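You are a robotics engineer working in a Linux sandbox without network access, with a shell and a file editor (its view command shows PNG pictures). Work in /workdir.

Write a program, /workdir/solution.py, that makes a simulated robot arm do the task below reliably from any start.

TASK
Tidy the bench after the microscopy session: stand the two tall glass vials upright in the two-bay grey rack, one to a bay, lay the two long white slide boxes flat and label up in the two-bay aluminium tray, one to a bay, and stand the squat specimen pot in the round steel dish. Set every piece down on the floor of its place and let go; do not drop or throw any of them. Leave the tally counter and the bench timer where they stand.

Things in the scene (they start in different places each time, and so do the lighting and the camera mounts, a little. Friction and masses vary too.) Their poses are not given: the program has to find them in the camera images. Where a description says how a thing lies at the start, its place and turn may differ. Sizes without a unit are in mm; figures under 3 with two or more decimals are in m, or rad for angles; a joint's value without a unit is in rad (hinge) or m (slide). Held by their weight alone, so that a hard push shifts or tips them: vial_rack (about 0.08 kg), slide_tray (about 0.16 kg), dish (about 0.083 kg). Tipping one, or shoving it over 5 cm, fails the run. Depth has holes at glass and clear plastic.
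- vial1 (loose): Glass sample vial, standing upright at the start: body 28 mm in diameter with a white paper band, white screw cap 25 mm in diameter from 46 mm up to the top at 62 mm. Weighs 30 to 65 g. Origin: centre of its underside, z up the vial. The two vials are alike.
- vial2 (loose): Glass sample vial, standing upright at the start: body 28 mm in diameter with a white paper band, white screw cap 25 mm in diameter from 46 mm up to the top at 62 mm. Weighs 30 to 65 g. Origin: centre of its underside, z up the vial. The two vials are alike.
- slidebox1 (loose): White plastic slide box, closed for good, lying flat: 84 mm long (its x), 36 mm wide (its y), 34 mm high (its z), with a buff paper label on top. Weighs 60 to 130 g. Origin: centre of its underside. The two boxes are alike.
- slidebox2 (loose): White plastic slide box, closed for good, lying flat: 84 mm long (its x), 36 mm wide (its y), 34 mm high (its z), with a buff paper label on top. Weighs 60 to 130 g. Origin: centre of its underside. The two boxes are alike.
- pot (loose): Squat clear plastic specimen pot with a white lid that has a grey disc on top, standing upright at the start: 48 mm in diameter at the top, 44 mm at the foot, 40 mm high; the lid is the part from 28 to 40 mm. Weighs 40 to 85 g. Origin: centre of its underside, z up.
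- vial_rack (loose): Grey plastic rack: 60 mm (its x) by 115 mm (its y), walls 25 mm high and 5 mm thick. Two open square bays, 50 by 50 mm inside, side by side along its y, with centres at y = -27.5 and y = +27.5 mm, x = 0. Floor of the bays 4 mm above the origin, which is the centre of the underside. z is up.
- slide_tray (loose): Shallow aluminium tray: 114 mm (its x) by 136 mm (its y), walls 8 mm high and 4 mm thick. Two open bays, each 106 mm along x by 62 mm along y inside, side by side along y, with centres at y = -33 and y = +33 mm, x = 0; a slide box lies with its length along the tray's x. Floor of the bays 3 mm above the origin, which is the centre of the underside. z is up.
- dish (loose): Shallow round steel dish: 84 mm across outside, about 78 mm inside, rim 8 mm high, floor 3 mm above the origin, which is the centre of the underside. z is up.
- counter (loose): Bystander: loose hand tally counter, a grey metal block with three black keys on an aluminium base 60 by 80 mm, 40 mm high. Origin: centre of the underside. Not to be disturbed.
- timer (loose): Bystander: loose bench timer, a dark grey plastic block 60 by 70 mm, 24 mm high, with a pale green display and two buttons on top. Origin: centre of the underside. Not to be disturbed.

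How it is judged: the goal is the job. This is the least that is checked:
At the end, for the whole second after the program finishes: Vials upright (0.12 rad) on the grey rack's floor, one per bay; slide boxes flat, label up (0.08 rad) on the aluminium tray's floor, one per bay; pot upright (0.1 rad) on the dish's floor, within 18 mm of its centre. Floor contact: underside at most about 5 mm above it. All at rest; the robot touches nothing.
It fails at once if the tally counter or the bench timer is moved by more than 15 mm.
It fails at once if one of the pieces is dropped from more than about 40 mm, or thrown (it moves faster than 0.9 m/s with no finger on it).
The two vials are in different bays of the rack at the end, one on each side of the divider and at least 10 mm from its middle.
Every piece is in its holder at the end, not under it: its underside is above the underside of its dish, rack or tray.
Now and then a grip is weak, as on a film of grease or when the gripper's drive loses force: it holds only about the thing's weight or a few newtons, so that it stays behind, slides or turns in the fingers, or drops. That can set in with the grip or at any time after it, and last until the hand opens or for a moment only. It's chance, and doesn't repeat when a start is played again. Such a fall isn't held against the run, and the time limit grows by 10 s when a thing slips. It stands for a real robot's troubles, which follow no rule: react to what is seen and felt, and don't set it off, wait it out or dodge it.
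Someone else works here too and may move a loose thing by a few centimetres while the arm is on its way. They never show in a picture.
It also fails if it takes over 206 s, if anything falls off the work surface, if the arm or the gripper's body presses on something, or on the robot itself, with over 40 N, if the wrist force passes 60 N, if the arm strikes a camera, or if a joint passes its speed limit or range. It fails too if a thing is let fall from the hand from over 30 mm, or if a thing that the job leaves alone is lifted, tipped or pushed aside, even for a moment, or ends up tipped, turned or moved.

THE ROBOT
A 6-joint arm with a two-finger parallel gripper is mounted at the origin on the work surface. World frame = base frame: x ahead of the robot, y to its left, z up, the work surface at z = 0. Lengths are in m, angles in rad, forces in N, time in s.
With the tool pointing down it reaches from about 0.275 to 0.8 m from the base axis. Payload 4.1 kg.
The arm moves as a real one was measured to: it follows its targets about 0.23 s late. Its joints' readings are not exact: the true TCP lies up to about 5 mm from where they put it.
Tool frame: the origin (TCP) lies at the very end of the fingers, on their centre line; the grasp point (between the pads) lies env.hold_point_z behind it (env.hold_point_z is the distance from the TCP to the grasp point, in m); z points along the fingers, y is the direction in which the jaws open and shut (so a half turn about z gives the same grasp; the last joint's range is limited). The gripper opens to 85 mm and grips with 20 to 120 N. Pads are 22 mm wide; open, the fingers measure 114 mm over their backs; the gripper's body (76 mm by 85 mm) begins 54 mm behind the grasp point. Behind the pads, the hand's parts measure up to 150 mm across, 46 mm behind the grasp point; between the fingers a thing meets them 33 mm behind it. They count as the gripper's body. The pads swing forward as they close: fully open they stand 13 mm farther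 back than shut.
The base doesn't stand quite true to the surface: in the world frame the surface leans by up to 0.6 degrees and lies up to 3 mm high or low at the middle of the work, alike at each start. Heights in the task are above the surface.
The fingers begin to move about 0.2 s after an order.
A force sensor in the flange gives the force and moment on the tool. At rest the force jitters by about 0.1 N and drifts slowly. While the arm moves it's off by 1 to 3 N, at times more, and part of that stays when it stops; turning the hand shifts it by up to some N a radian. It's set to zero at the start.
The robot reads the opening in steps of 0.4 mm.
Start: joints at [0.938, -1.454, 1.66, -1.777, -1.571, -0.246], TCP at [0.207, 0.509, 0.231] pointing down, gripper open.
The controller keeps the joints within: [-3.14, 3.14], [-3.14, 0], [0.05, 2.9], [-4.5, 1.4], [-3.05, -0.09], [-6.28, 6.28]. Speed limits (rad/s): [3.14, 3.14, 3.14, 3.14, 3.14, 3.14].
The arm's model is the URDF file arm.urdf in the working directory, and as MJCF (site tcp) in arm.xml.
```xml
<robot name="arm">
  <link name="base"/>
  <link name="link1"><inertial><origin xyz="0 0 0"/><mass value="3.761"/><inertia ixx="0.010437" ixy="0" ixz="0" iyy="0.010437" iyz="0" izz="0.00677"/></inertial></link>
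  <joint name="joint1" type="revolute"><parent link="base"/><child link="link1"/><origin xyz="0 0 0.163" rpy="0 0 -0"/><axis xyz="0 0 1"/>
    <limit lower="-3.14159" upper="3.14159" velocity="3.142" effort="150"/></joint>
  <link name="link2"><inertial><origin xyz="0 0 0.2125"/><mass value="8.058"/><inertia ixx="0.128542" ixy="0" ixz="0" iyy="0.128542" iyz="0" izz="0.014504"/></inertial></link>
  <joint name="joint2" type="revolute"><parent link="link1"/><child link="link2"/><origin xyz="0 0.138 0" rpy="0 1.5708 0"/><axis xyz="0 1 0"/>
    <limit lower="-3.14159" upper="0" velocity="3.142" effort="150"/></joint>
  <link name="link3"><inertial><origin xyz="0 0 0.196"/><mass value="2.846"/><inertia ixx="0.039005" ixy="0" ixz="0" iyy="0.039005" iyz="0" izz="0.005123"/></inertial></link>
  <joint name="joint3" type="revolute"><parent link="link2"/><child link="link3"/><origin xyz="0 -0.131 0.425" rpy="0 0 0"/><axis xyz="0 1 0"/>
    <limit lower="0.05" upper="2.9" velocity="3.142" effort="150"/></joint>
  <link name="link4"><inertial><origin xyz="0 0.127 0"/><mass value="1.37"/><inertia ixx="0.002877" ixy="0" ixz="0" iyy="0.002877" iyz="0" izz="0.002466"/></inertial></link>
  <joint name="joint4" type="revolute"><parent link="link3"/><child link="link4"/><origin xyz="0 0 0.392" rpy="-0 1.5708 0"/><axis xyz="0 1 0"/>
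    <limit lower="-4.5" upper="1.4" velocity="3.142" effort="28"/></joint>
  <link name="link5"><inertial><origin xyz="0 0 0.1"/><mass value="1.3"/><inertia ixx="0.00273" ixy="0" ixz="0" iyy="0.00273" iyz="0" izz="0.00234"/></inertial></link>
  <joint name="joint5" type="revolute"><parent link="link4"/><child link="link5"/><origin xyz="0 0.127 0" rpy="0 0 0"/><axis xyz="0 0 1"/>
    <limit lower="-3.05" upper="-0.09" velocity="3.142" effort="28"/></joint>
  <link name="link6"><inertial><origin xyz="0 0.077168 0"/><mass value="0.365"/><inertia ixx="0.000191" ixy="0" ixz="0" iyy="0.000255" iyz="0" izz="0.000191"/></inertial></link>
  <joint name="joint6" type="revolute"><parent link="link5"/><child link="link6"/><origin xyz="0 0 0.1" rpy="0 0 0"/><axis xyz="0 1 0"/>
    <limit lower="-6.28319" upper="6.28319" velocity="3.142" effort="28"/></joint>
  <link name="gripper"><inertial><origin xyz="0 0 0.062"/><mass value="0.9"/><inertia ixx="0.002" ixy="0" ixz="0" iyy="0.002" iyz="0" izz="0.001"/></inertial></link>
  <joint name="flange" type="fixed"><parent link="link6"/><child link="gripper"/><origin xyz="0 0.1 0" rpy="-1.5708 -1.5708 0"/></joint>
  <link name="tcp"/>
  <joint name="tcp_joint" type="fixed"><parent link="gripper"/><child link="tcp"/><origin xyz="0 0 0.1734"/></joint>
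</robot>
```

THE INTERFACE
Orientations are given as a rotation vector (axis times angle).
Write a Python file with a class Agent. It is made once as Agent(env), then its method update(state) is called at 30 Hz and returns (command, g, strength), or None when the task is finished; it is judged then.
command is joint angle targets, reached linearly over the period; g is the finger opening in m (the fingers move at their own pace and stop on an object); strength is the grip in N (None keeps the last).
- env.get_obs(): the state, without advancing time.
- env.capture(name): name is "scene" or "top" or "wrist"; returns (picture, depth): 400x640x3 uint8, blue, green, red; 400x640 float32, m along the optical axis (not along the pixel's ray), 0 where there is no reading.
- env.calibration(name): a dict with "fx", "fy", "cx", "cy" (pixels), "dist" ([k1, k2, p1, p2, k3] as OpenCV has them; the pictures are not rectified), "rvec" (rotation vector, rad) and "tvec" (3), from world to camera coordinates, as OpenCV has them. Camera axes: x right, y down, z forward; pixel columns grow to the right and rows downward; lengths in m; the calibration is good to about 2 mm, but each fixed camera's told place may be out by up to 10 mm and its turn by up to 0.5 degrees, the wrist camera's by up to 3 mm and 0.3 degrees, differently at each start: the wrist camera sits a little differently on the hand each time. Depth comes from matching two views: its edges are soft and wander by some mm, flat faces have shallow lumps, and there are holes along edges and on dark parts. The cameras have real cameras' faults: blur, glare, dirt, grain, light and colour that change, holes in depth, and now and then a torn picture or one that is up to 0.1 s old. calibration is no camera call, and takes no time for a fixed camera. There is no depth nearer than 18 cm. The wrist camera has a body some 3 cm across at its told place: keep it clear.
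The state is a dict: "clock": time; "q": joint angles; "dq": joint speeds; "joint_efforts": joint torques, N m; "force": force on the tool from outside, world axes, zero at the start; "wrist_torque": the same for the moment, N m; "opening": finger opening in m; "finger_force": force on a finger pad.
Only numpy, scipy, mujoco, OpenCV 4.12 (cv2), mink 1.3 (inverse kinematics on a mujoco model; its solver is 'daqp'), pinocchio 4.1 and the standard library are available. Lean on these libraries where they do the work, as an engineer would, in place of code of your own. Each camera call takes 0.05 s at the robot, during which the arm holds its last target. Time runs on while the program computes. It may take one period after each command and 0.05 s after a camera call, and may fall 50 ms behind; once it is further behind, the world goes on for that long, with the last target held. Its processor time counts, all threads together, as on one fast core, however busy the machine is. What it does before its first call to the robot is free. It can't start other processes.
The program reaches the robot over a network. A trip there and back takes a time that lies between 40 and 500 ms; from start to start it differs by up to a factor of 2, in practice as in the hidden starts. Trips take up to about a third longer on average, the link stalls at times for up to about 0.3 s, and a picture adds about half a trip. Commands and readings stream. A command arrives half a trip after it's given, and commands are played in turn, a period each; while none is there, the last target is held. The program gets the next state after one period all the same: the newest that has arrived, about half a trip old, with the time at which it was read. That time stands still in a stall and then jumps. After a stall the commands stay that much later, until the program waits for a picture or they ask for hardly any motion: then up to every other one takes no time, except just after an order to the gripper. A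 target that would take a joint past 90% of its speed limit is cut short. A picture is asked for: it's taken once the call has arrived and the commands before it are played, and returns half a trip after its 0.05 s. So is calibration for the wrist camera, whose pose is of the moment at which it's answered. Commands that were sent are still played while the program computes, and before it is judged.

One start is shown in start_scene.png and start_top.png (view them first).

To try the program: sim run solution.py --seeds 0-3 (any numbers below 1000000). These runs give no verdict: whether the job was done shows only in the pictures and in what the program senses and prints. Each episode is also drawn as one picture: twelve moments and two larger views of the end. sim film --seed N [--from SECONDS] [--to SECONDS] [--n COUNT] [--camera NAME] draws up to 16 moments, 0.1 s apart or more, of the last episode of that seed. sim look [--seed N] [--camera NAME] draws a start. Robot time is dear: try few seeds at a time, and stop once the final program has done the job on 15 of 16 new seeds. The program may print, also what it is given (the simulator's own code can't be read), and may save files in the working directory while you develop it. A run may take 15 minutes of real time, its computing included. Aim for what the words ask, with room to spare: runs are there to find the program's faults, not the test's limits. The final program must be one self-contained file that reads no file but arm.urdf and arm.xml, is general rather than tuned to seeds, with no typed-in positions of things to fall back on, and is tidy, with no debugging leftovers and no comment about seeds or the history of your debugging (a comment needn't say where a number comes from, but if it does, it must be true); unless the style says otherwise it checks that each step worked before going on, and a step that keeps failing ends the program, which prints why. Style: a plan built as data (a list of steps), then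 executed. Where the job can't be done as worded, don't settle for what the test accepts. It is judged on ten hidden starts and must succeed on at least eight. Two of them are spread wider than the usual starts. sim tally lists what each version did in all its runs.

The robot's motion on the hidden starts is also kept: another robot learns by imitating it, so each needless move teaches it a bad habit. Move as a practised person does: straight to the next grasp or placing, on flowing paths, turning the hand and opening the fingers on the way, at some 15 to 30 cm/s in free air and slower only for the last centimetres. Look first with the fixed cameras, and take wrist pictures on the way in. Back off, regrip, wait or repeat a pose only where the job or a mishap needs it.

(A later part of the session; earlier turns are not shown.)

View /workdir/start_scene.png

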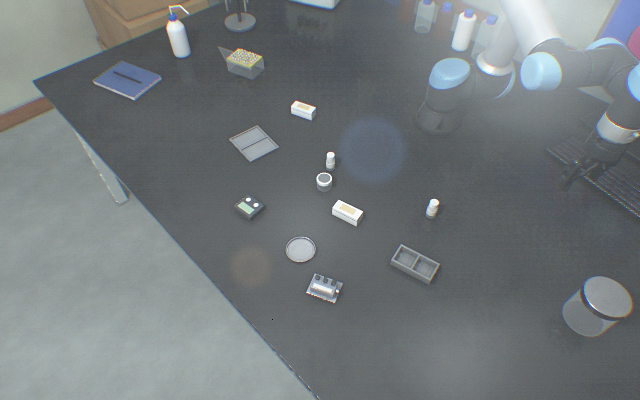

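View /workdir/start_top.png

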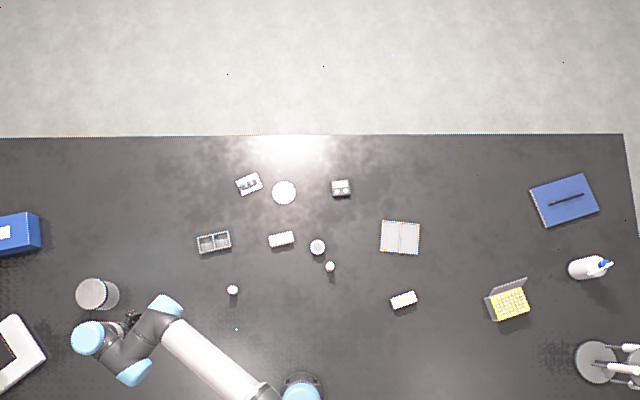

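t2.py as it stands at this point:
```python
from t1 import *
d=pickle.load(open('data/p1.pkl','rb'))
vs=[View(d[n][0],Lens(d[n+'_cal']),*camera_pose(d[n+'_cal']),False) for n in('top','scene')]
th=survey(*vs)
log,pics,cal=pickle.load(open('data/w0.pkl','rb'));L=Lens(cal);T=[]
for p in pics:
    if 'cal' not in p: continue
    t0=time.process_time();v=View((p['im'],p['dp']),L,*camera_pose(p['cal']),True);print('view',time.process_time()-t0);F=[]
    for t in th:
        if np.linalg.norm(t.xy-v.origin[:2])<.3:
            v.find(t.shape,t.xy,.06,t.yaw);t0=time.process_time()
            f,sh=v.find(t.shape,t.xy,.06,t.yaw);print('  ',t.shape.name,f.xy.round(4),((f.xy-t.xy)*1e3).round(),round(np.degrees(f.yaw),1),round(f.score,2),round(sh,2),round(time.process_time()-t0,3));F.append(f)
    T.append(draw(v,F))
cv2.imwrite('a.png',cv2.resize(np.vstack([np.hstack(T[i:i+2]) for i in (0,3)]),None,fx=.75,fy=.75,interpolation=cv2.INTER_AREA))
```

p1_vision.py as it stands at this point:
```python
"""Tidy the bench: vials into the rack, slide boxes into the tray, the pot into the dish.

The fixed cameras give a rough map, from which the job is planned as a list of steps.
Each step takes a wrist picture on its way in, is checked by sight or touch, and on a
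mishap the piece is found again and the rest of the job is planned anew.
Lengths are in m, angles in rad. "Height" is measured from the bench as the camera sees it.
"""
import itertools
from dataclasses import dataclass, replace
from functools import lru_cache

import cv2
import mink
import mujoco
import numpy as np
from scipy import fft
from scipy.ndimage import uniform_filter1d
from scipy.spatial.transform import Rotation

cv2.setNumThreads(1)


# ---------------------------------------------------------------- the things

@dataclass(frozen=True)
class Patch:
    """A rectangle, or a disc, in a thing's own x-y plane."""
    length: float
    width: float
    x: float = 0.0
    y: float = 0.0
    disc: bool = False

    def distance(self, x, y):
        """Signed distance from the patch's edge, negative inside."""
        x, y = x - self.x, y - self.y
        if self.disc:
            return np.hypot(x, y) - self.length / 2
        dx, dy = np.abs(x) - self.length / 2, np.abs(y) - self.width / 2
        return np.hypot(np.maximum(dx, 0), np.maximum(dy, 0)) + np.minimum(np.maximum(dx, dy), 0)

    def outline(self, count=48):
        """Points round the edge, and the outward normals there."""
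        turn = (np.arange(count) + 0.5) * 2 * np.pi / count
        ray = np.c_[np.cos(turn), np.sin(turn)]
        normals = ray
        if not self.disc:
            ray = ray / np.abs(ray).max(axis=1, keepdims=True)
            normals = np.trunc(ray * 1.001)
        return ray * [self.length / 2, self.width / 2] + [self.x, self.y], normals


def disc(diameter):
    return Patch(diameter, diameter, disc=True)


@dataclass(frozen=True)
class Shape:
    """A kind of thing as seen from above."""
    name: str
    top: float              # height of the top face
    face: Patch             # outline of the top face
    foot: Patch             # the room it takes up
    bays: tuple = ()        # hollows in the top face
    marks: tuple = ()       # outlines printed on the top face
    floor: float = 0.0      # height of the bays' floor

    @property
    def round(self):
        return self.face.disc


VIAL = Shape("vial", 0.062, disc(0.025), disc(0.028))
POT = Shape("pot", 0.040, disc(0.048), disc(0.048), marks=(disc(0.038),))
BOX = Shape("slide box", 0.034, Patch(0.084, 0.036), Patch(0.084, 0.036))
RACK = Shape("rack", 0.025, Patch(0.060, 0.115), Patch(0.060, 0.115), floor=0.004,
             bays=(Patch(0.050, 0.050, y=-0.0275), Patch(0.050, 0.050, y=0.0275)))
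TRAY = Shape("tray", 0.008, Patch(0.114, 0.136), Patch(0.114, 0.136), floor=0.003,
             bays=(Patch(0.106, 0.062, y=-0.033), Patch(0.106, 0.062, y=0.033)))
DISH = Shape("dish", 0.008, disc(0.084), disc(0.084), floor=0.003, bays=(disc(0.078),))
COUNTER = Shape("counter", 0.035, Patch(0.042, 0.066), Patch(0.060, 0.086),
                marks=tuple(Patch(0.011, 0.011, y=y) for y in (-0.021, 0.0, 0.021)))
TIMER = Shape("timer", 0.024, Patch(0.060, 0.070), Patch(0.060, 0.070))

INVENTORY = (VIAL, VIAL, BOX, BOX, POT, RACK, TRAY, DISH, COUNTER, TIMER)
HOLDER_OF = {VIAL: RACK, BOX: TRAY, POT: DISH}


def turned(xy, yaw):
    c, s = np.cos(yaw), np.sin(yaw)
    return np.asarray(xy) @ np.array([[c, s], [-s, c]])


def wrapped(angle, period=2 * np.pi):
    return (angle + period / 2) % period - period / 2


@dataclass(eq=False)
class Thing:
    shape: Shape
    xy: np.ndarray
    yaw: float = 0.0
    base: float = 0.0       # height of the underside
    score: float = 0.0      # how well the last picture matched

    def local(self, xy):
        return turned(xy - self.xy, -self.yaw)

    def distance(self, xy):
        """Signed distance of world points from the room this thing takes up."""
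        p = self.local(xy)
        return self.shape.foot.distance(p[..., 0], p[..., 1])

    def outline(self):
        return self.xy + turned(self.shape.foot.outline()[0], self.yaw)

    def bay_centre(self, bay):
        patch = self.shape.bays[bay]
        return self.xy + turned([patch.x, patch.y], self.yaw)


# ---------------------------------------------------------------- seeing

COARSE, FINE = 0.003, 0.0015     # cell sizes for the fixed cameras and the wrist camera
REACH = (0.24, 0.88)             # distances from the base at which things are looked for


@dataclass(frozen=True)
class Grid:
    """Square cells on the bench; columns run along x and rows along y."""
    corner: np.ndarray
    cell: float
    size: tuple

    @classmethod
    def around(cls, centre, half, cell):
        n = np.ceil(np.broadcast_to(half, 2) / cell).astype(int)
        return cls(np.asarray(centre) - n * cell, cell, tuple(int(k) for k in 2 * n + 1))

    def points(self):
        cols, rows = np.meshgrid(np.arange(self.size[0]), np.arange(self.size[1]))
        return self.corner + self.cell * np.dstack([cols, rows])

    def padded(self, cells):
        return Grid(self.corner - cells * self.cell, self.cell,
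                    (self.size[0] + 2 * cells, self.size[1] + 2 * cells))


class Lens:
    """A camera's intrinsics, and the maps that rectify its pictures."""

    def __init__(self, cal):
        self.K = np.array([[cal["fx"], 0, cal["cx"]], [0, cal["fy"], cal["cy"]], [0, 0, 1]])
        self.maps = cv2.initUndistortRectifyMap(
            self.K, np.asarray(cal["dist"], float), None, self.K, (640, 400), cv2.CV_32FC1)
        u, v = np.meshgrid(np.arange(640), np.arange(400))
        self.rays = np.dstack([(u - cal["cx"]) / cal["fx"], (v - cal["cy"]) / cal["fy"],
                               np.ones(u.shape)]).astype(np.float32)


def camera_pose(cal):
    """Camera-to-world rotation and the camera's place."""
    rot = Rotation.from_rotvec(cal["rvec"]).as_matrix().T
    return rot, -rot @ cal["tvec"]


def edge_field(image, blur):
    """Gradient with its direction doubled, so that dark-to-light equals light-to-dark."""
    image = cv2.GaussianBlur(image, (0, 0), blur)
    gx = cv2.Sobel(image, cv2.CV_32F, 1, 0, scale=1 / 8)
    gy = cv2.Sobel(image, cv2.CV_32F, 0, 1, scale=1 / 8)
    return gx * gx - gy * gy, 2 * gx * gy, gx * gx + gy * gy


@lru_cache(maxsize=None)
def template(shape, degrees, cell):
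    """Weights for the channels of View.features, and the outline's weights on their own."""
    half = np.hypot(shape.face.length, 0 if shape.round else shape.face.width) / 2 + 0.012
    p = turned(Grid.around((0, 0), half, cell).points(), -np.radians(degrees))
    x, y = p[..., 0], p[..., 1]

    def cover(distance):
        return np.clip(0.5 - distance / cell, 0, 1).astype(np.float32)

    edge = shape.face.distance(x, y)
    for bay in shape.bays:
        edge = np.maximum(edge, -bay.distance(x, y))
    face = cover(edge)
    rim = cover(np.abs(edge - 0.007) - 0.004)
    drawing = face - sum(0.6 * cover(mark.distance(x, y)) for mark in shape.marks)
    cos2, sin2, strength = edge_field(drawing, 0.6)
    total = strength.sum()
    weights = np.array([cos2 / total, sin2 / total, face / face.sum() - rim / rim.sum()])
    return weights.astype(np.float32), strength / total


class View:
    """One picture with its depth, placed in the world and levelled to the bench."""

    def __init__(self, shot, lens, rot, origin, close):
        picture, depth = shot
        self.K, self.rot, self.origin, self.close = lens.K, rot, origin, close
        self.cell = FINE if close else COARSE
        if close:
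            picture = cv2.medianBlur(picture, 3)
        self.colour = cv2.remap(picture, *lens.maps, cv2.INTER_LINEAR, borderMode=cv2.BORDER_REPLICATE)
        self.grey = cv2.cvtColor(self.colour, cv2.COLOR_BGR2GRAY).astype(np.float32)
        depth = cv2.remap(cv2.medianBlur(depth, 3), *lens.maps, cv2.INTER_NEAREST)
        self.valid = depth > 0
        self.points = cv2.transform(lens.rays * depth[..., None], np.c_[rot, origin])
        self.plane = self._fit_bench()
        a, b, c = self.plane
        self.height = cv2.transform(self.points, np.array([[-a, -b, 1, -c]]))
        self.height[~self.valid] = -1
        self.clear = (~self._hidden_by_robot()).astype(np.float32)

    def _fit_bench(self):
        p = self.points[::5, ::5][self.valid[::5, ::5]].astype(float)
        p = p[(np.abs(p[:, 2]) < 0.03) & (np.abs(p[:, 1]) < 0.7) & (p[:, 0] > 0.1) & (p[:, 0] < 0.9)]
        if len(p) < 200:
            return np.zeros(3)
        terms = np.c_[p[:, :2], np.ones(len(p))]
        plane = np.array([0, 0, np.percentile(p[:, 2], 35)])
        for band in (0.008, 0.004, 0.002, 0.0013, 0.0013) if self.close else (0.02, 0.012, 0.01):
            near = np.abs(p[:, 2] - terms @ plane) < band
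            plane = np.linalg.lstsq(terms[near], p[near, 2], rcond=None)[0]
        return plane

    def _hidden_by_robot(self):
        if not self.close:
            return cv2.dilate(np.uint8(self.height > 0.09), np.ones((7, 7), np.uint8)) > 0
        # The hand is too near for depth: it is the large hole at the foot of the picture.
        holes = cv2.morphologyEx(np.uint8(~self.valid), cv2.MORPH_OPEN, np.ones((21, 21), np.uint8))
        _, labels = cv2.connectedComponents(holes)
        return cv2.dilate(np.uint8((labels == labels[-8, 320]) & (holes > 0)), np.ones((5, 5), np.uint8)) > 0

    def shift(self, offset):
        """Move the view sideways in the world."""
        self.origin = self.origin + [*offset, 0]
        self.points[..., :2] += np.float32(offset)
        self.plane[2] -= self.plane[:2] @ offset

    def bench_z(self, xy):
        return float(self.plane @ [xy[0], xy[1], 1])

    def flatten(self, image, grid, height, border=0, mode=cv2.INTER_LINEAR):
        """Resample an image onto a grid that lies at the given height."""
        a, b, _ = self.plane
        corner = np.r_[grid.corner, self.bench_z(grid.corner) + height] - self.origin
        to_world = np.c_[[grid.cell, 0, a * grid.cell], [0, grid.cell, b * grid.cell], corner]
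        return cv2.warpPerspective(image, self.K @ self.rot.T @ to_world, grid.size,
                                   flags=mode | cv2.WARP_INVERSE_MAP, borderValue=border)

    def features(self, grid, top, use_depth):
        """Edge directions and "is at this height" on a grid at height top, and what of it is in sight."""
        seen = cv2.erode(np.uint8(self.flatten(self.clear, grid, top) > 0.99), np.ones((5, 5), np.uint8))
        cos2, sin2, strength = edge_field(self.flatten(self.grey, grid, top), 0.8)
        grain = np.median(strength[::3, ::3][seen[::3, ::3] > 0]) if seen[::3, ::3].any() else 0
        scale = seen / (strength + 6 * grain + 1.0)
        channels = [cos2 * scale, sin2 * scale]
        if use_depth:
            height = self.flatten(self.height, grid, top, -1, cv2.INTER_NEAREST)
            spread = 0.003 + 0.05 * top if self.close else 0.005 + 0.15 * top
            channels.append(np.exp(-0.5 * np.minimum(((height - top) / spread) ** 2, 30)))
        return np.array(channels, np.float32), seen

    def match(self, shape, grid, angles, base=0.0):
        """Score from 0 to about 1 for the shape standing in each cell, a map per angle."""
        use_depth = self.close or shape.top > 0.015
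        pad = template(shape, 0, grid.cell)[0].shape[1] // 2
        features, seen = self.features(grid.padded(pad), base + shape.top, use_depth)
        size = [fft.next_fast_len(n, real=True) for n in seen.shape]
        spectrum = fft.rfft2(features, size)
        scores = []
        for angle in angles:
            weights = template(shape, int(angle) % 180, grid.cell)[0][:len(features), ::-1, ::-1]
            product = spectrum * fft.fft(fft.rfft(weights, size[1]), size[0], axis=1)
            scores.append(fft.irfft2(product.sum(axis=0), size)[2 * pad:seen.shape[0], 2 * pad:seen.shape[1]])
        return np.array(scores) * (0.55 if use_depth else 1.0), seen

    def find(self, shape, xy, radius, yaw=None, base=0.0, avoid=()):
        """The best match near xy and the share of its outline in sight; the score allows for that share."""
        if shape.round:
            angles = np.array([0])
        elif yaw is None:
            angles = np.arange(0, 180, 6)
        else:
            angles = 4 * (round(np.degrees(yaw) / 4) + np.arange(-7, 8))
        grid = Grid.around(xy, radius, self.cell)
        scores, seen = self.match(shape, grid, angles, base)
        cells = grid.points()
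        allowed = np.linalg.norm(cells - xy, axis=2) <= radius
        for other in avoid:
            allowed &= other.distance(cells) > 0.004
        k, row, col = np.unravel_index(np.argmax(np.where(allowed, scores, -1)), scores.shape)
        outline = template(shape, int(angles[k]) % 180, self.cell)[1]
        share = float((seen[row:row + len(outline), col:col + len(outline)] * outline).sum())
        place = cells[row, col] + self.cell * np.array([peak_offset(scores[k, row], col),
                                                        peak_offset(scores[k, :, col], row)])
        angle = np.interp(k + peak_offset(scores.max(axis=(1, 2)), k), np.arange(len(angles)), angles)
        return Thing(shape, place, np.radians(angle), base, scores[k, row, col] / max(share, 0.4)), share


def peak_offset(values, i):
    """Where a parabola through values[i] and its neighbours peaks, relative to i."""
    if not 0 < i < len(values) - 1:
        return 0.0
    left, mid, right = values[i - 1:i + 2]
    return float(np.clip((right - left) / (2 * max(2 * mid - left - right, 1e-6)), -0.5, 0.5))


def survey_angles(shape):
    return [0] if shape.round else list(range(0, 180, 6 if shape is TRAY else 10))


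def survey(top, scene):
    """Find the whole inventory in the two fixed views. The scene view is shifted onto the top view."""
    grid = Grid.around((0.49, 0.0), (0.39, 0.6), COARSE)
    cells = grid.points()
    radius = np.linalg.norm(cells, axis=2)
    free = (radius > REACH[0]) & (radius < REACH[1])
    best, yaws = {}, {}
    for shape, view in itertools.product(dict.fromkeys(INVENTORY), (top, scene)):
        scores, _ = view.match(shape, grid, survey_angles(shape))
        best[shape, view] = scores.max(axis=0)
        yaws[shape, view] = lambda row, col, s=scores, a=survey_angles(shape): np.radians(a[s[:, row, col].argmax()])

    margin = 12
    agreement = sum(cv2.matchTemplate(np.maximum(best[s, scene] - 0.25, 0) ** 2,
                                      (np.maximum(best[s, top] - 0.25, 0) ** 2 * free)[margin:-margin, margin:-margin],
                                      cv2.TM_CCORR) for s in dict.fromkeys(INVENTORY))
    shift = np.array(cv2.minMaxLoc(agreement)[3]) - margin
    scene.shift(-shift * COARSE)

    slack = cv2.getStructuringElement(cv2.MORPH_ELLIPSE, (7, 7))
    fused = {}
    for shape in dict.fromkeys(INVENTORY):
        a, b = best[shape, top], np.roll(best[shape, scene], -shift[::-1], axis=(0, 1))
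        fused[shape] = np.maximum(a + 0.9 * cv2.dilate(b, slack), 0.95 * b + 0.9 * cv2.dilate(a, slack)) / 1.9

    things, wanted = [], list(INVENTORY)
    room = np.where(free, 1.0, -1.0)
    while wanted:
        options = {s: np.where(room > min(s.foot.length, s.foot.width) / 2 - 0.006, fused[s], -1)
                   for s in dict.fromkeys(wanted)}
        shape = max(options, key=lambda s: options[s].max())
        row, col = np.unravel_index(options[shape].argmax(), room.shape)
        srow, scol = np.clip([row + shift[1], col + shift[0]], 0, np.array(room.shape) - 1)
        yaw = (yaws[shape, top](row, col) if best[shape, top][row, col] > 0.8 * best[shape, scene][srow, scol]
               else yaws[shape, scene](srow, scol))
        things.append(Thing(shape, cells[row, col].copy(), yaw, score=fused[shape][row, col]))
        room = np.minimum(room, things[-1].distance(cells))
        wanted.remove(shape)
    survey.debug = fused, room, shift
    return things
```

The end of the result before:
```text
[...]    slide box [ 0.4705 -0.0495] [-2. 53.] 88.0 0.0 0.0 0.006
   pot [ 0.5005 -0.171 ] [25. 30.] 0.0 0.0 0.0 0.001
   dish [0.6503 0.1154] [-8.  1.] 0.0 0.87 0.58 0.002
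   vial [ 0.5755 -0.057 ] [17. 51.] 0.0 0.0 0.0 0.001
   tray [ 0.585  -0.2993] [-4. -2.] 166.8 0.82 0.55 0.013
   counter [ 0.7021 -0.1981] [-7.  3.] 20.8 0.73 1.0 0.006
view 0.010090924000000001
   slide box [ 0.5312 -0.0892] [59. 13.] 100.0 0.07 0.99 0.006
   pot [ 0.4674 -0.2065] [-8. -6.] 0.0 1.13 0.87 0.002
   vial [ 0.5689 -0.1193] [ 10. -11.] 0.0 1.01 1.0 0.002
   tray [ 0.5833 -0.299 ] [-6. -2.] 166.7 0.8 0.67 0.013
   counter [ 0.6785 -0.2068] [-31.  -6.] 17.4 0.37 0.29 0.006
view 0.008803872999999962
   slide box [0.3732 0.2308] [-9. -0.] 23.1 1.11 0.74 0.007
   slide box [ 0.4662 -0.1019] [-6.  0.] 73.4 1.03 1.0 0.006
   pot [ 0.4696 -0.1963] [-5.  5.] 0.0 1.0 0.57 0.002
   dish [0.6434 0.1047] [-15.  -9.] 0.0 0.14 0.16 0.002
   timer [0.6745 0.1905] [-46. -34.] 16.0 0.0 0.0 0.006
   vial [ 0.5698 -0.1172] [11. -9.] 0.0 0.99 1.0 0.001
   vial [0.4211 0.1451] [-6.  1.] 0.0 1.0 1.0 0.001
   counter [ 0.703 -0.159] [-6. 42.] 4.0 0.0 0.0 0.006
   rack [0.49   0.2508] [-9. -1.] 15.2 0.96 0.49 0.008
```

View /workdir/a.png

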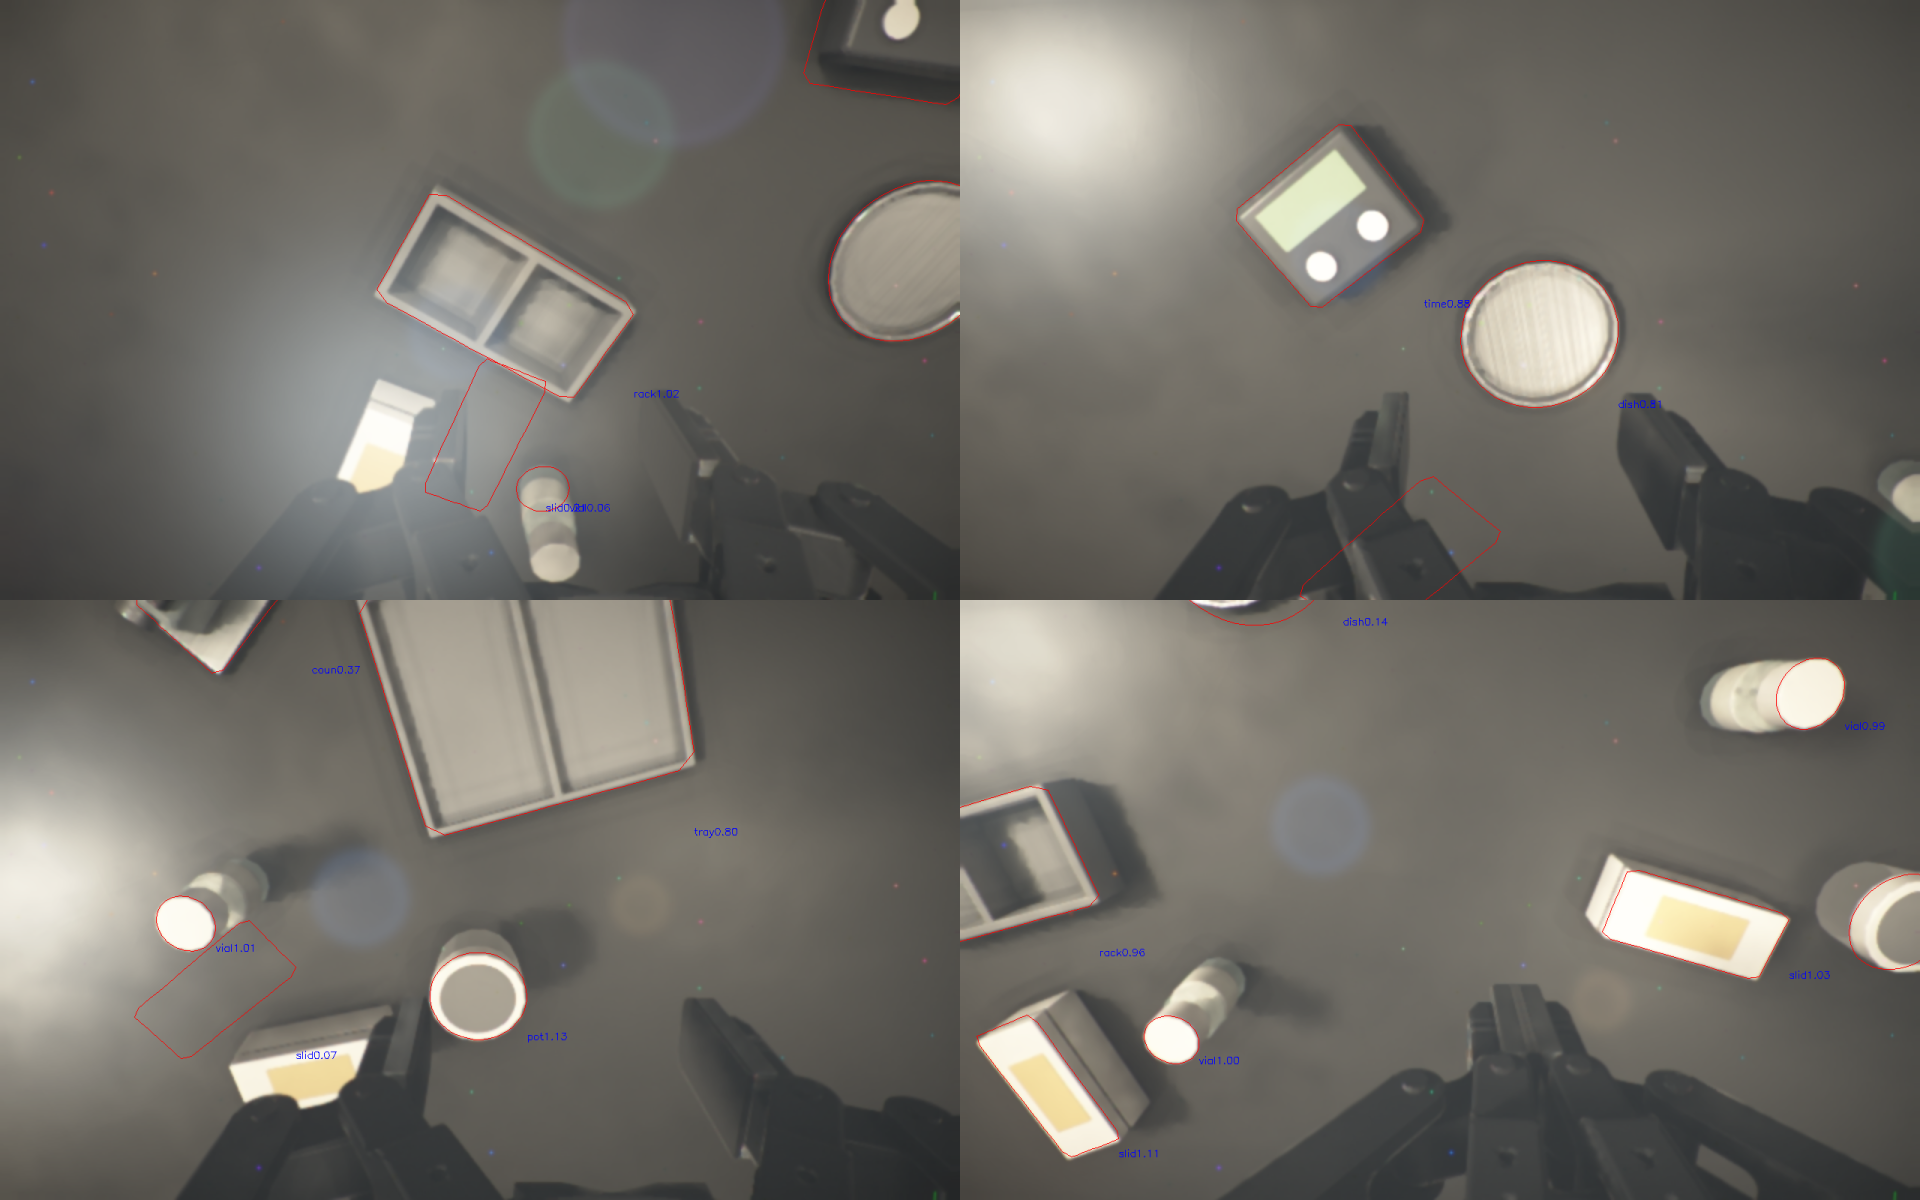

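```bash
cd /workdir; python - <<'E'
s=open('p1_vision.py').read()
a=s.index("        scores, seen = self.match(shape, grid, angles, base)"); b=s.index("def peak_offset")
s=s[:a]+'''        scores, shares = self.match(shape, grid, angles, base)
        evidence = scores - 0.35 * shares
        cells = grid.points()
        allowed = np.linalg.norm(cells - xy, axis=2) <= radius
        for other in avoid:
            allowed &= other.distance(cells) > 0.004
        k, row, col = np.unravel_index(np.argmax(np.where(allowed, evidence, -1)), scores.shape)
        place = cells[row, col] + self.cell * np.array([peak_offset(evidence[k, row], col),
                                                        peak_offset(evidence[k, :, col], row)])
        around = evidence[:, max(row - 2, 0):row + 3, max(col - 2, 0):col + 3].max(axis=(1, 2))
        angle = np.interp(k + peak_offset(around, k), np.arange(len(angles)), angles)
        share = float(shares[k, row, col])
        return Thing(shape, place, np.radians(angle), base, scores[k, row, col] / max(share, 0.3)), share


'''+s[b:]
a=s.index("    def match("); b=s.index("    def find(")
s=s[:a]+'''    def match(self, shape, grid, angles, base=0.0, with_shares=True):
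        """Maps, one per angle, of the score (0 to about 1) for the shape standing in each cell,
        and of the share of its outline that would be in sight there."""
        use_depth = self.close or shape.top > 0.015
        pad = template(shape, 0, grid.cell).shape[1] // 2
        features = self.features(grid.padded(pad), base + shape.top)
        rows, cols = features.shape[1:]
        size = (fft.next_fast_len(rows), fft.next_fast_len(cols, real=True))
        spectrum = fft.rfft2(features, size)

        def correlate(channels, angle):
            weights = template(shape, int(angle) % 180, grid.cell)[channels, ::-1, ::-1]
            product = spectrum[channels] * fft.fft(fft.rfft(weights, size[1]), size[0], axis=1)
            return fft.irfft2(product.sum(axis=0), size)[2 * pad:rows, 2 * pad:cols]

        channels, scale = (slice(0, 3), 0.55) if use_depth else (slice(0, 2), 1.0)
        scores = scale * np.array([correlate(channels, a) for a in angles])
        return scores, np.array([correlate(slice(3, 4), a) for a in angles]) if with_shares else None

'''+s[b:]
a=s.index("    def features("); b=s.index("    def match(")
s=s[:a]+'''    def features(self, grid, top):
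        """Four channels on a grid at height top: edge direction (two), "is at this height", "is in sight"."""
        seen = cv2.erode(np.uint8(self.flatten(self.clear, grid, top) > 0.99), np.ones((5, 5), np.uint8))
        cos2, sin2, strength = edge_field(self.flatten(self.grey, grid, top), 0.8)
        sample = strength[::3, ::3][seen[::3, ::3] > 0]
        scale = seen / (strength + 6 * (np.median(sample) if len(sample) else 0) + 1.0)
        height = self.flatten(self.height, grid, top, -1, cv2.INTER_NEAREST)
        spread = 0.003 + 0.05 * top if self.close else 0.005 + 0.15 * top
        level = np.exp(-0.5 * np.minimum(((height - top) / spread) ** 2, 30))
        return np.array([cos2 * scale, sin2 * scale, level, seen], np.float32)

'''+s[b:]
s=s.replace('''rim / rim.sum()])
    return weights.astype(np.float32), strength / total''','''rim / rim.sum(), strength / total])
    return weights.astype(np.float32)''').replace("View.features, and the outline's weights on their own.","View.features.")
s=s.replace("view.match(shape, grid, survey_angles(shape))","view.match(shape, grid, survey_angles(shape), with_shares=False)")
open('p1_vision.py','w').write(s)
E
python t2.py | awk '$NF!="" ' | tail -16
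cat > p2_motion.py <<'E'


# ---------------------------------------------------------------- moving

PERIOD = 1 / 30
HOVER = 0.135           # TCP height from which the wrist camera looks
SKYLINE = 0.075         # everything on the working part of the bench is lower than this
CRUISE, ACCELERATION, TURN_RATE = 0.28, 0.7, 1.3
GRIP_FORCE = 20.0


def tool_rotation(yaw, tilt):
    """The hand pointing down with its x axis at yaw, then swung by tilt about the jaw axis."""
    return Rotation.from_euler("ZXY", [yaw, np.pi, tilt]).as_matrix()


class Arm:
    """Kinematics. A pose is the array [x, y, z, yaw, tilt] of the TCP."""

    def __init__(self):
        model = mujoco.MjModel.from_xml_path("arm.xml")
        self.target = mink.Configuration(model)
        self.measured = mink.Configuration(model)
        self.task = mink.FrameTask("tcp", "site", position_cost=1.0, orientation_cost=0.5)

    def forward(self, q):
        self.measured.update(np.asarray(q))
        frame = self.measured.get_transform_frame_to_world("tcp", "site")
        return frame.rotation().as_matrix(), frame.translation()

    def inverse(self, pose):
        """Joint angles for a pose near the last one."""
        self.task.set_target(mink.SE3.from_rotation_and_translation(
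            mink.SO3.from_matrix(tool_rotation(*pose[3:])), pose[:3]))
        for _ in range(2):
            self.target.integrate_inplace(mink.solve_ik(self.target, [self.task], 1.0, "daqp", 1e-5), 1.0)
        return self.target.q.copy()


def bezier(*controls):
    t = np.linspace(0, 1, 80)[:, None]
    points = [np.asarray(c, float) for c in controls]
    while len(points) > 1:
        points = [a * (1 - t) + b * t for a, b in zip(points, points[1:])]
    return points[0]


def at_height(pose, z):
    return np.array([pose[0], pose[1], z, pose[3], pose[4]])


def arc(start, end, clear_z):
    """Straight up to clear_z, then in one sweep over to end, turning on the way."""
    rise = at_height(start, max(start[2], clear_z))
    span = np.linalg.norm(end[:2] - start[:2])
    crest = end[2] + min(0.03, 0.12 * span)
    first = at_height(start, max(crest, rise[2])) if start[2] < end[2] - 0.005 else start + (end - start) * [.3, .3, .1, 0, 0]
    second = np.array([*(start[:2] + 0.8 * (end[:2] - start[:2])), max(crest, (rise[2] + crest) / 2), *end[3:]])
    sweep = bezier(rise, first, second, end)
    # Bow outwards where the straight way would pass close to the base.
    radius = np.linalg.norm(sweep[:, :2], axis=1)
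    shortfall = min(0.30, radius[0], radius[-1]) - radius.min()
    if shortfall > 0:
        done = np.linalg.norm(sweep[:, :2] - start[:2], axis=1) / span
        sweep[:, :2] *= (1 + shortfall * np.sin(np.pi * done) / radius)[:, None]
    return np.vstack([bezier(start, rise), sweep])


def descent(start, end, clear_z):
    """Line up over end before sinking below clear_z, then straight down."""
    entry = at_height(end, np.clip(clear_z, end[2], start[2]))
    lining_up = bezier(start, at_height(end, start[2] - 0.3 * (start[2] - entry[2])), entry)
    return np.vstack([lining_up, bezier(entry, end)])


def timed(path, gentle_end=False):
    """Poses along a path, one per period, from rest to rest."""
    steps = np.diff(path, axis=0)
    lengths = np.maximum(np.linalg.norm(steps[:, :3], axis=1),
                         np.linalg.norm(steps[:, 3:], axis=1) * CRUISE / TURN_RATE)
    along = np.r_[0, np.cumsum(lengths + 1e-9)]
    s = along[-1] * (1 - np.cos(np.linspace(0, np.pi, 200))) / 2
    left = along[-1] - s
    speed = np.minimum(CRUISE, np.sqrt(2 * ACCELERATION * np.minimum(s, left)))
    if gentle_end:
        speed = np.minimum(speed, 0.012 + 4.5 * left)
    times = np.r_[0, np.cumsum(2 * np.diff(s) / np.maximum(speed[1:] + speed[:-1], 1e-6))]
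    travelled = np.interp(np.arange(-2, times[-1] / PERIOD + 3) * PERIOD, times, s)
    poses = np.column_stack([np.interp(travelled, along, column) for column in path.T])
    return uniform_filter1d(poses, 5, axis=0, mode="nearest")[1:]


# ---------------------------------------------------------------- planning

GRASP_HEIGHT = {VIAL: 0.029, BOX: 0.013, POT: 0.013}    # of the TCP above the piece's underside
APPROACH_GAP, RELEASE_GAP = 0.013, 0.006                # between each pad and the piece
ROOMY = 0.012                                           # clearance beyond which more is no better


def clearances(xy, tcp_height, yaws, opening, others):
    """Gap between the lowered hand and each other thing: one row per thing, one column per yaw."""
    tiers = ((-0.003, Patch(0.026, opening + 0.030)),   # height above the TCP at which each part begins
             (0.032, Patch(0.040, opening + 0.066)),
             (0.058, Patch(0.085, 0.150)))
    cos, sin = np.cos(yaws)[:, None], np.sin(yaws)[:, None]
    gaps = np.full((len(others) + 1, len(yaws)), 0.1)
    for row, other in zip(gaps, others):
        if np.linalg.norm(other.xy - xy) < 0.2:
            dx, dy = (other.outline() - xy).T
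            for level, part in tiers:
                if other.base + other.shape.top > tcp_height + level:
                    np.minimum(row, part.distance(dx * cos + dy * sin, dy * cos - dx * sin).min(axis=1), out=row)
    return gaps


def crowding(gap):
    """The cost of a clearance, in seconds of travel that are worth spending to avoid it."""
    return 6 * (np.maximum(ROOMY - gap, 0) / ROOMY) ** 2


def yaw_options(near, fixed=None):
    """Hand yaws around near: all of them, or the ones that line up with fixed."""
    if fixed is None:
        return near + np.radians(np.arange(-90, 91, 5))
    return near + wrapped(fixed - near, np.pi) + np.array([0, -np.pi, np.pi])


def best_yaw(xy, tcp_height, opening, others, now, fixed=None, then=None):
    """The yaw that best combines room for the fingers with little turning, now and for the next step."""
    yaws = yaw_options(now, fixed)
    cost = crowding(clearances(xy, tcp_height, yaws, opening, others).min(axis=0)) + np.abs(yaws - now)
    if then is not None:
        cost += 0.6 * np.abs(wrapped(yaws - then, np.pi))
    cost += 10 * (np.abs(yaws - np.arctan2(xy[1], xy[0])) > 4.5)    # keeps the last joint within its range
    return yaws[cost.argmin()]


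@dataclass(frozen=True)
class Step:
    action: str
    piece: Thing = None
    holder: Thing = None
    bay: int = 0

    def __str__(self):
        return f"{self.action} {self.piece.shape.name}" if self.piece else self.action


def make_plan(things, stowed, start_xy):
    """Steps for the pieces not yet stowed, in the order with the least travel and crowding."""
    pieces = [t for t in things if t.shape in HOLDER_OF and t not in stowed]
    fixtures = [t for t in things if t not in pieces]
    holders = {t.shape: t for t in things if t.shape.bays}
    taken = set(stowed.values())
    slots = {p: [(holders[HOLDER_OF[p.shape]], bay) for bay in range(len(HOLDER_OF[p.shape].bays))
                 if (holders[HOLDER_OF[p.shape]], bay) not in taken] for p in pieces}

    def gap_table(piece, xy, base, gap, fixed):
        args = (xy, base + GRASP_HEIGHT[piece.shape], yaw_options(0.0, None if piece.shape.round else fixed),
                piece.shape.foot.width + 2 * gap)
        return np.minimum(clearances(*args, pieces), clearances(*args, fixtures).min(axis=0))

    tables = {(p, None): gap_table(p, p.xy, 0.0, APPROACH_GAP, p.yaw) for p in pieces}
    tables.update({(p, (h, bay)): gap_table(p, h.bay_centre(bay), h.shape.floor, RELEASE_GAP, h.yaw)
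                   for p in pieces for h, bay in slots[p]})
    centres = {slot: slot[0].bay_centre(slot[1]) for p in pieces for slot in slots[p]}

    @lru_cache(maxsize=None)
    def best(left, used, last):
        options = [(0.0, ())] if not left else []
        here = start_xy if last is None else centres[last]
        for piece in left:
            rest = tuple(p for p in left if p is not piece)
            rows = [pieces.index(p) for p in rest] + [-1]
            for slot in (s for s in slots[piece] if s not in used):
                travel = np.linalg.norm(piece.xy - here) + np.linalg.norm(centres[slot] - piece.xy)
                cost = travel / CRUISE + sum(crowding(tables[piece, at][rows].min(axis=0).max()) for at in (None, slot))
                later, steps = best(rest, used | {slot}, slot)
                options.append((cost + later, (Step("pick", piece, *slot), Step("place", piece, *slot), *steps)))
        return min(options, key=lambda option: option[0])

    return [*best(tuple(pieces), frozenset(), None)[1], Step("check")]
E
cat > p3_agent.py <<'E'


# ---------------------------------------------------------------- doing

SURE = 0.55             # a wrist match that scores less is not believed
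TRIES = 4               # mishaps allowed for one piece


class Mishap(Exception):
    """A step did not work; the piece has to be found again."""


class GiveUp(Exception):
    """The job cannot be finished."""


class Agent:
    def __init__(self, env):
        self.env = env
        self.arm = Arm()
        for shape in dict.fromkeys(INVENTORY):
            for degrees in survey_angles(shape):
                template(shape, degrees, COARSE)
            for degrees in [0] if shape.round else range(0, 180, 2):
                template(shape, degrees, FINE)

        self.state = env.get_obs()
        self.q = np.array(self.state["q"])
        self.arm.target.update(self.q)
        rot, position = self.arm.forward(self.q)
        self.pose = np.array([*position, np.arctan2(rot[1, 0], rot[0, 0]), 0.0])
        self.opening = 0.085

        self.cals = {name: env.calibration(name) for name in ("top", "scene", "wrist")}
        self.lenses = {name: Lens(cal) for name, cal in self.cals.items()}
        camera_rot, camera_origin = camera_pose(self.cals["wrist"])
        self.mount = rot.T @ camera_rot, rot.T @ (camera_origin - position)

        self.things = []
        self.stowed = {}        # piece -> (holder, bay)
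        self.held = None
        self.hang = 0.0         # how far the held piece's underside is below the TCP
        self.grip_width = 0.0
        self.script = self.run()

    def update(self, state):
        self.state = state
        try:
            next(self.script)
        except StopIteration:
            return None
        except GiveUp as reason:
            print(f"Stopped: {reason}")
            return None
        return self.q, self.opening, GRIP_FORCE

    def say(self, text):
        print(f"{self.state['clock']:6.1f} s  {text}")

    def run(self):
        self.things = survey(*self.fixed_views())
        plan = make_plan(self.things, self.stowed, self.pose[:2])
        while plan:
            step = plan.pop(0)
            self.say(step)
            try:
                yield from getattr(self, step.action)(step)
            except Mishap as mishap:
                self.say(mishap)
                yield from self.wait(1)
                self.wrist_view()
                raise GiveUp(mishap)

    # ---- motion

    def go_to(self, pose):
        self.pose = np.array(pose)
        self.q = self.arm.inverse(self.pose)

    def follow(self, path, gentle_end=False, opening=None, until=None):
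        """Stream a path. The fingers go to opening once they are above everything. Returns True if until() ended it."""
        for pose in timed(path, gentle_end):
            if until and until():
                return True
            self.check_grip()
            if opening is not None and pose[2] > SKYLINE:
                self.opening = opening
            self.go_to(pose)
            yield
        return False

    def wait(self, seconds, until=None):
        for _ in range(round(seconds / PERIOD)):
            if until and until():
                return True
            yield
        return False

    def hover_over(self, xy, yaw, opening=None):
        yield from self.follow(arc(self.pose, np.array([*xy, HOVER, yaw, 0.0]), SKYLINE + self.hang), opening=opening)

    def check_grip(self):
        if self.held and self.state["opening"] < self.grip_width - 0.007:
            raise Mishap(f"the {self.held.shape.name} slipped out of the fingers")

    def others(self, piece):
        return [t for t in self.things if t is not piece]

    # ---- looking

    def fixed_views(self):
        return [View(self.env.capture(name), self.lenses[name], *camera_pose(self.cals[name]), close=False)
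                for name in ("top", "scene")]

    def wrist_view(self):
        shot = self.env.capture("wrist")
        self.state = self.env.get_obs()
        rot, position = self.arm.forward(self.q)
        return View(shot, self.lenses["wrist"], rot @ self.mount[0], position + rot @ self.mount[1], close=True)

    def look_at(self, thing):
        """Take a wrist picture, and update thing and its neighbours from it."""
        yield from self.wait(0.2)
        for attempt in range(3):
            view = self.wrist_view()
            twins = [t for t in self.others(thing) if t.shape is thing.shape]
            found, share = view.find(thing.shape, thing.xy, 0.07, thing.yaw, thing.base, twins)
            self.say(f"  saw {thing.shape.name} {found.score:.2f} share {share:.2f} moved {((found.xy - thing.xy) * 1e3).round()}")
            if found.score > SURE and share > 0.3:
                self.move_on_map(thing, found)
                for other in self.others(thing):
                    if other is not self.held and np.linalg.norm(other.xy - thing.xy) < 0.25:
                        near = [t for t in self.others(other) if t.shape is other.shape and t is not self.held]
                        found, share = view.find(other.shape, other.xy, 0.05, other.yaw, other.base, near)
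                        if found.score > SURE + 0.1 and share > 0.6:
                            self.move_on_map(other, found)
                return view
            yield
        raise Mishap(f"the {thing.shape.name} is not where it was")

    def move_on_map(self, thing, found):
        """Take over a new sighting; what stands in a holder goes with it."""
        for piece, (holder, _) in self.stowed.items():
            if holder is thing:
                piece.xy = piece.xy + found.xy - thing.xy
        thing.xy, thing.yaw = found.xy, thing.yaw + wrapped(found.yaw - thing.yaw, np.pi)

    # ---- steps

    def pick(self, step):
        piece, shape = step.piece, step.piece.shape
        width, height = shape.foot.width, piece.base + GRASP_HEIGHT[shape]

        def choose_yaw(then):
            return best_yaw(piece.xy, height, width + 2 * APPROACH_GAP, self.others(piece), self.pose[3],
                            None if shape.round else piece.yaw, then)

        yield from self.hover_over(piece.xy, choose_yaw(None), width + 2 * APPROACH_GAP)
        view = yield from self.look_at(piece)
        yaw = choose_yaw(None)
        gap = clearances(piece.xy, height, np.array([yaw]), width + 2 * APPROACH_GAP, self.others(piece)).min()
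        self.opening = width + 2 * np.clip(APPROACH_GAP + (gap - ROOMY) / 2, 0.006, APPROACH_GAP)
        bench = view.bench_z(piece.xy)
        rest = self.state["force"].copy()
        goal = np.array([*piece.xy, bench + height, yaw, 0.0])
        if (yield from self.follow(descent(self.pose, goal, SKYLINE), gentle_end=True,
                                   until=lambda: np.linalg.norm(self.state["force"] - rest) > 12)):
            raise Mishap("the fingers met something on the way down")
        self.opening = 0.0
        yield from self.wait(2.5, until=lambda: self.state["finger_force"] > 0.5 * GRIP_FORCE
                             or self.state["opening"] < width - 0.007)
        self.say(f"  gap {gap:.3f} grip {self.state['opening']:.4f} {self.state['finger_force']:.1f} {(self.state['force']-rest).round(1)}")
        if abs(self.state["opening"] - width) > 0.005:
            raise Mishap(f"the fingers did not close on the {shape.name}")
        self.held, self.hang, self.grip_width = piece, GRASP_HEIGHT[shape], self.state["opening"]

    def place(self, step):
        piece, shape, holder = step.piece, step.piece.shape, step.holder
        width, floor = shape.foot.width, holder.shape.floor

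        def choose_yaw():
            return best_yaw(holder.bay_centre(step.bay), floor + self.hang, width + 2 * RELEASE_GAP,
                            self.others(piece), self.pose[3], None if shape.round else holder.yaw)

        yield from self.hover_over(holder.bay_centre(step.bay), choose_yaw())
        view = yield from self.look_at(holder)
        xy = holder.bay_centre(step.bay)
        touch_z = view.bench_z(xy) + floor + self.hang
        rest = self.state["force"][2]
        goal = np.array([*xy, touch_z + 0.002, choose_yaw(), 0.0])
        if (yield from self.follow(descent(self.pose, goal, SKYLINE + self.hang), gentle_end=True,
                                   until=lambda: self.state["force"][2] - rest > 8)):
            raise Mishap("the piece met something on the way down")
        while self.state["force"][2] - rest < 3 and self.pose[2] > touch_z - 0.005:
            self.go_to(self.pose - [0, 0, 0.003 * PERIOD, 0, 0])
            yield
        z = self.arm.forward(self.state["q"])[1][2]
        self.say(f"  touch at {(z - touch_z) * 1e3:.1f} cmd {(self.pose[2] - touch_z) * 1e3:.1f}")
        self.go_to(at_height(self.pose, z))
        self.held, self.hang, self.opening = None, 0.0, width + 2 * RELEASE_GAP
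        if not (yield from self.wait(2.5, until=lambda: self.state["opening"] > width + 0.003)):
            raise GiveUp("the fingers do not open")
        piece.xy, piece.yaw, piece.base = xy, self.pose[3], floor
        self.stowed[piece] = (holder, step.bay)

    def check(self, step):
        yield from self.hover_over(self.pose[:2], self.pose[3])
        yield from self.wait(0.2)
        self.wrist_view()
        self.fixed_views()
E
cat > devtail.py <<'E'


import pickle, os
_Base = Agent
class _Env:
    def __init__(s, env, owner): s.e, s.o = env, owner; s.hold_point_z = env.hold_point_z
    def get_obs(s): return s.e.get_obs()
    def calibration(s, n): return s.e.calibration(n)
    def capture(s, n):
        shot = s.e.capture(n); o = s.o
        o.shots.append(dict(n=n, shot=shot, q=o.q.copy(), st=s.e.get_obs(), pose=o.pose.copy(), held=o.held.shape.name if o.held else None,
                            things=[(t.shape.name, t.xy.copy(), t.yaw, t.base) for t in o.things]))
        return shot
class Agent(_Base):
    def __init__(s, env):
        s.shots, s.log = [], []
        s.id = os.urandom(2).hex(); print('id', s.id)
        super().__init__(_Env(env, s))
    def save(s):
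        pickle.dump(dict(shots=s.shots, log=s.log, cals=s.cals, mount=s.mount), open(f'data/r{s.id}.pkl', 'wb'))
    def update(s, st):
        try: r = super().update(st)
        except Exception:
            s.save(); raise
        s.log.append((st, s.pose.copy(), s.opening, s.held.shape.name if s.held else None))
        if r is None: s.save()
        return r
E
cat > mk.sh <<'E'
cat p1_vision.py p2_motion.py p3_agent.py > solution.py; cat solution.py devtail.py > dev.py
E
sh mk.sh; sim run dev.py --seeds 0-1
```

```text
view 0.008110583000000116
   slide box [ 0.439  -0.0735] [-33.  29.] 88.1 0.0 -0.0 0.011
   pot [ 0.4675 -0.2062] [-8. -5.] 0.0 1.16 0.84 0.003
   vial [ 0.5689 -0.1193] [ 10. -11.] 0.0 1.01 1.0 0.002
   tray [ 0.5834 -0.299 ] [-6. -2.] 166.7 0.8 0.67 0.022
   counter [ 0.679 -0.207] [-30.  -6.] 17.9 0.49 0.29 0.011
view 0.008383552999999822
   slide box [0.3729 0.2307] [-9. -0.] 23.0 1.11 0.74 0.011
   slide box [ 0.4662 -0.1019] [-6.  0.] 73.4 1.03 1.0 0.011
   pot [ 0.4697 -0.1969] [-5.  4.] 0.0 1.0 0.57 0.003
   dish [0.65   0.1174] [-8.  3.] 0.0 0.17 0.01 0.003
   timer [0.7705 0.192 ] [ 50. -33.] 16.0 0.0 -0.0 0.01
   vial [ 0.5698 -0.1172] [11. -9.] 0.0 0.99 1.0 0.002
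   vial [0.4211 0.1451] [-6.  1.] 0.0 1.0 1.0 0.002
   counter [ 0.7165 -0.1425] [ 7. 59.] 0.0 -0.0 -0.0 0.01
   rack [0.4901 0.251 ] [-9. -1.] 15.1 0.96 0.49 0.016
seed 0: ran (51.91 s, 0.73 s of it while the program computed)
  peaks (forces smoothed over 0.04 s; joint_speed as a share of its limit): {'wrist_N': 12.01, 'joint_speed': 0.45}
  printed:
    id e511
       0.1 s  pick pot
       3.3 s    saw pot 0.84 share 1.00 moved [-7.  3.]
       5.2 s    gap 0.100 grip 0.0472 19.8 [-1.5 -1.6  6.2]
       5.2 s  place pot
       8.2 s    saw dish 0.78 share 0.76 moved [1. 2.]
      11.1 s    touch at -1.1 cmd -2.6
      11.5 s  pick vial
      13.4 s    saw vial 0.71 share 1.00 moved [-2.  1.]
      15.2 s    gap 0.059 grip 0.0266 21.0 [ 0.5 -0.2  1.9]
      15.2 s  place vial
      17.7 s    saw rack 1.14 share 0.42 moved [-7. 10.]
      19.8 s    touch at 0.6 cmd -0.7
      20.2 s  pick vial
      22.7 s    saw vial 0.83 share 1.00 moved [ 1. -0.]
      24.5 s    gap 0.100 grip 0.0266 20.7 [-2.1  0.2  9.7]
      24.5 s  place vial
      26.8 s    saw rack 1.02 share 0.80 moved [ 1. -3.]
      29.2 s    touch at 0.2 cmd -1.6
      29.8 s  pick slide box
      32.9 s    saw slide box 0.92 share 1.00 moved [ 2. -8.]
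      34.9 s    gap 0.091 grip 0.0355 20.7 [1.4 0.9 1.2]
      34.9 s  place slide box
      36.9 s    saw tray 0.77 share 0.50 moved [ 5. -6.]
      39.4 s    touch at -0.3 cmd -1.6
      39.8 s  pick slide box
      41.9 s    saw slide box 0.95 share 1.00 moved [-5.  6.]
      43.8 s    gap 0.054 grip 0.0355 20.7 [-0.3  0.9  1.7]
      43.8 s  place slide box
      45.9 s    saw tray 0.80 share 0.55 moved [ 4. -1.]
      47.9 s    touch at 1.3 cmd -0.1
      48.4 s  check
seed 1: ran (57.22 s, 0.62 s of it while the program computed)
  peaks (forces smoothed over 0.04 s; joint_speed as a share of its limit): {'wrist_N': 18.52, 'joint_speed': 0.47}
  printed:
    id 1ed1
       0.2 s  pick slide box
       4.0 s    saw slide box 1.12 share 0.88 moved [  8. -17.]
       6.1 s    gap 0.072 grip 0.0355 21.8 [-5.5 -3.7 24.3]
       6.1 s  place slide box
      10.2 s    saw tray 0.91 share 0.50 moved [ 13. -21.]
      12.9 s    touch at -0.5 cmd -2.3
      13.5 s  pick vial
      16.3 s    saw vial 1.00 share 1.00 moved [ 15. -16.]
      18.3 s    gap 0.077 grip 0.0266 21.2 [-0.3 -0.4  7.1]
      18.3 s  place vial
      20.3 s    saw rack 1.05 share 0.78 moved [-1.  1.]
      22.6 s    touch at 0.2 cmd -1.5
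      23.2 s  pick slide box
      26.1 s    saw slide box 1.04 share 0.99 moved [-5. -1.]
      28.2 s    gap 0.029 grip 0.0355 21.6 [-8.3  3.4 26.9]
      28.2 s  place slide box
      30.8 s    saw tray 0.66 share 0.55 moved [-3.  7.]
      33.1 s    touch at 0.8 cmd -0.9
      33.7 s  pick vial
      35.9 s    saw vial 1.01 share 1.00 moved [-0.  6.]
      37.9 s    gap 0.089 grip 0.0270 20.9 [-0.3  0.6  2.9]
      37.9 s  place vial
      40.4 s    saw rack 0.99 share 0.66 moved [2. 7.]
      42.8 s    touch at 0.1 cmd -1.6
      43.4 s  pick pot
      45.7 s    saw pot 1.06 share 1.00 moved [ 7. -9.]
      47.7 s    gap 0.100 grip 0.0472 19.3 [-1.5 -0.1  7.1]
      47.7 s  place pot
      49.8 s    saw dish 0.85 share 0.74 moved [ 3. -5.]
      52.4 s    touch at -0.1 cmd -1.9
      53.0 s  check
seed 0 drawn, picture: /workdir/pics/film_16_0.png
seed 1 drawn, picture: /workdir/pics/film_16_1.png
2 run
```

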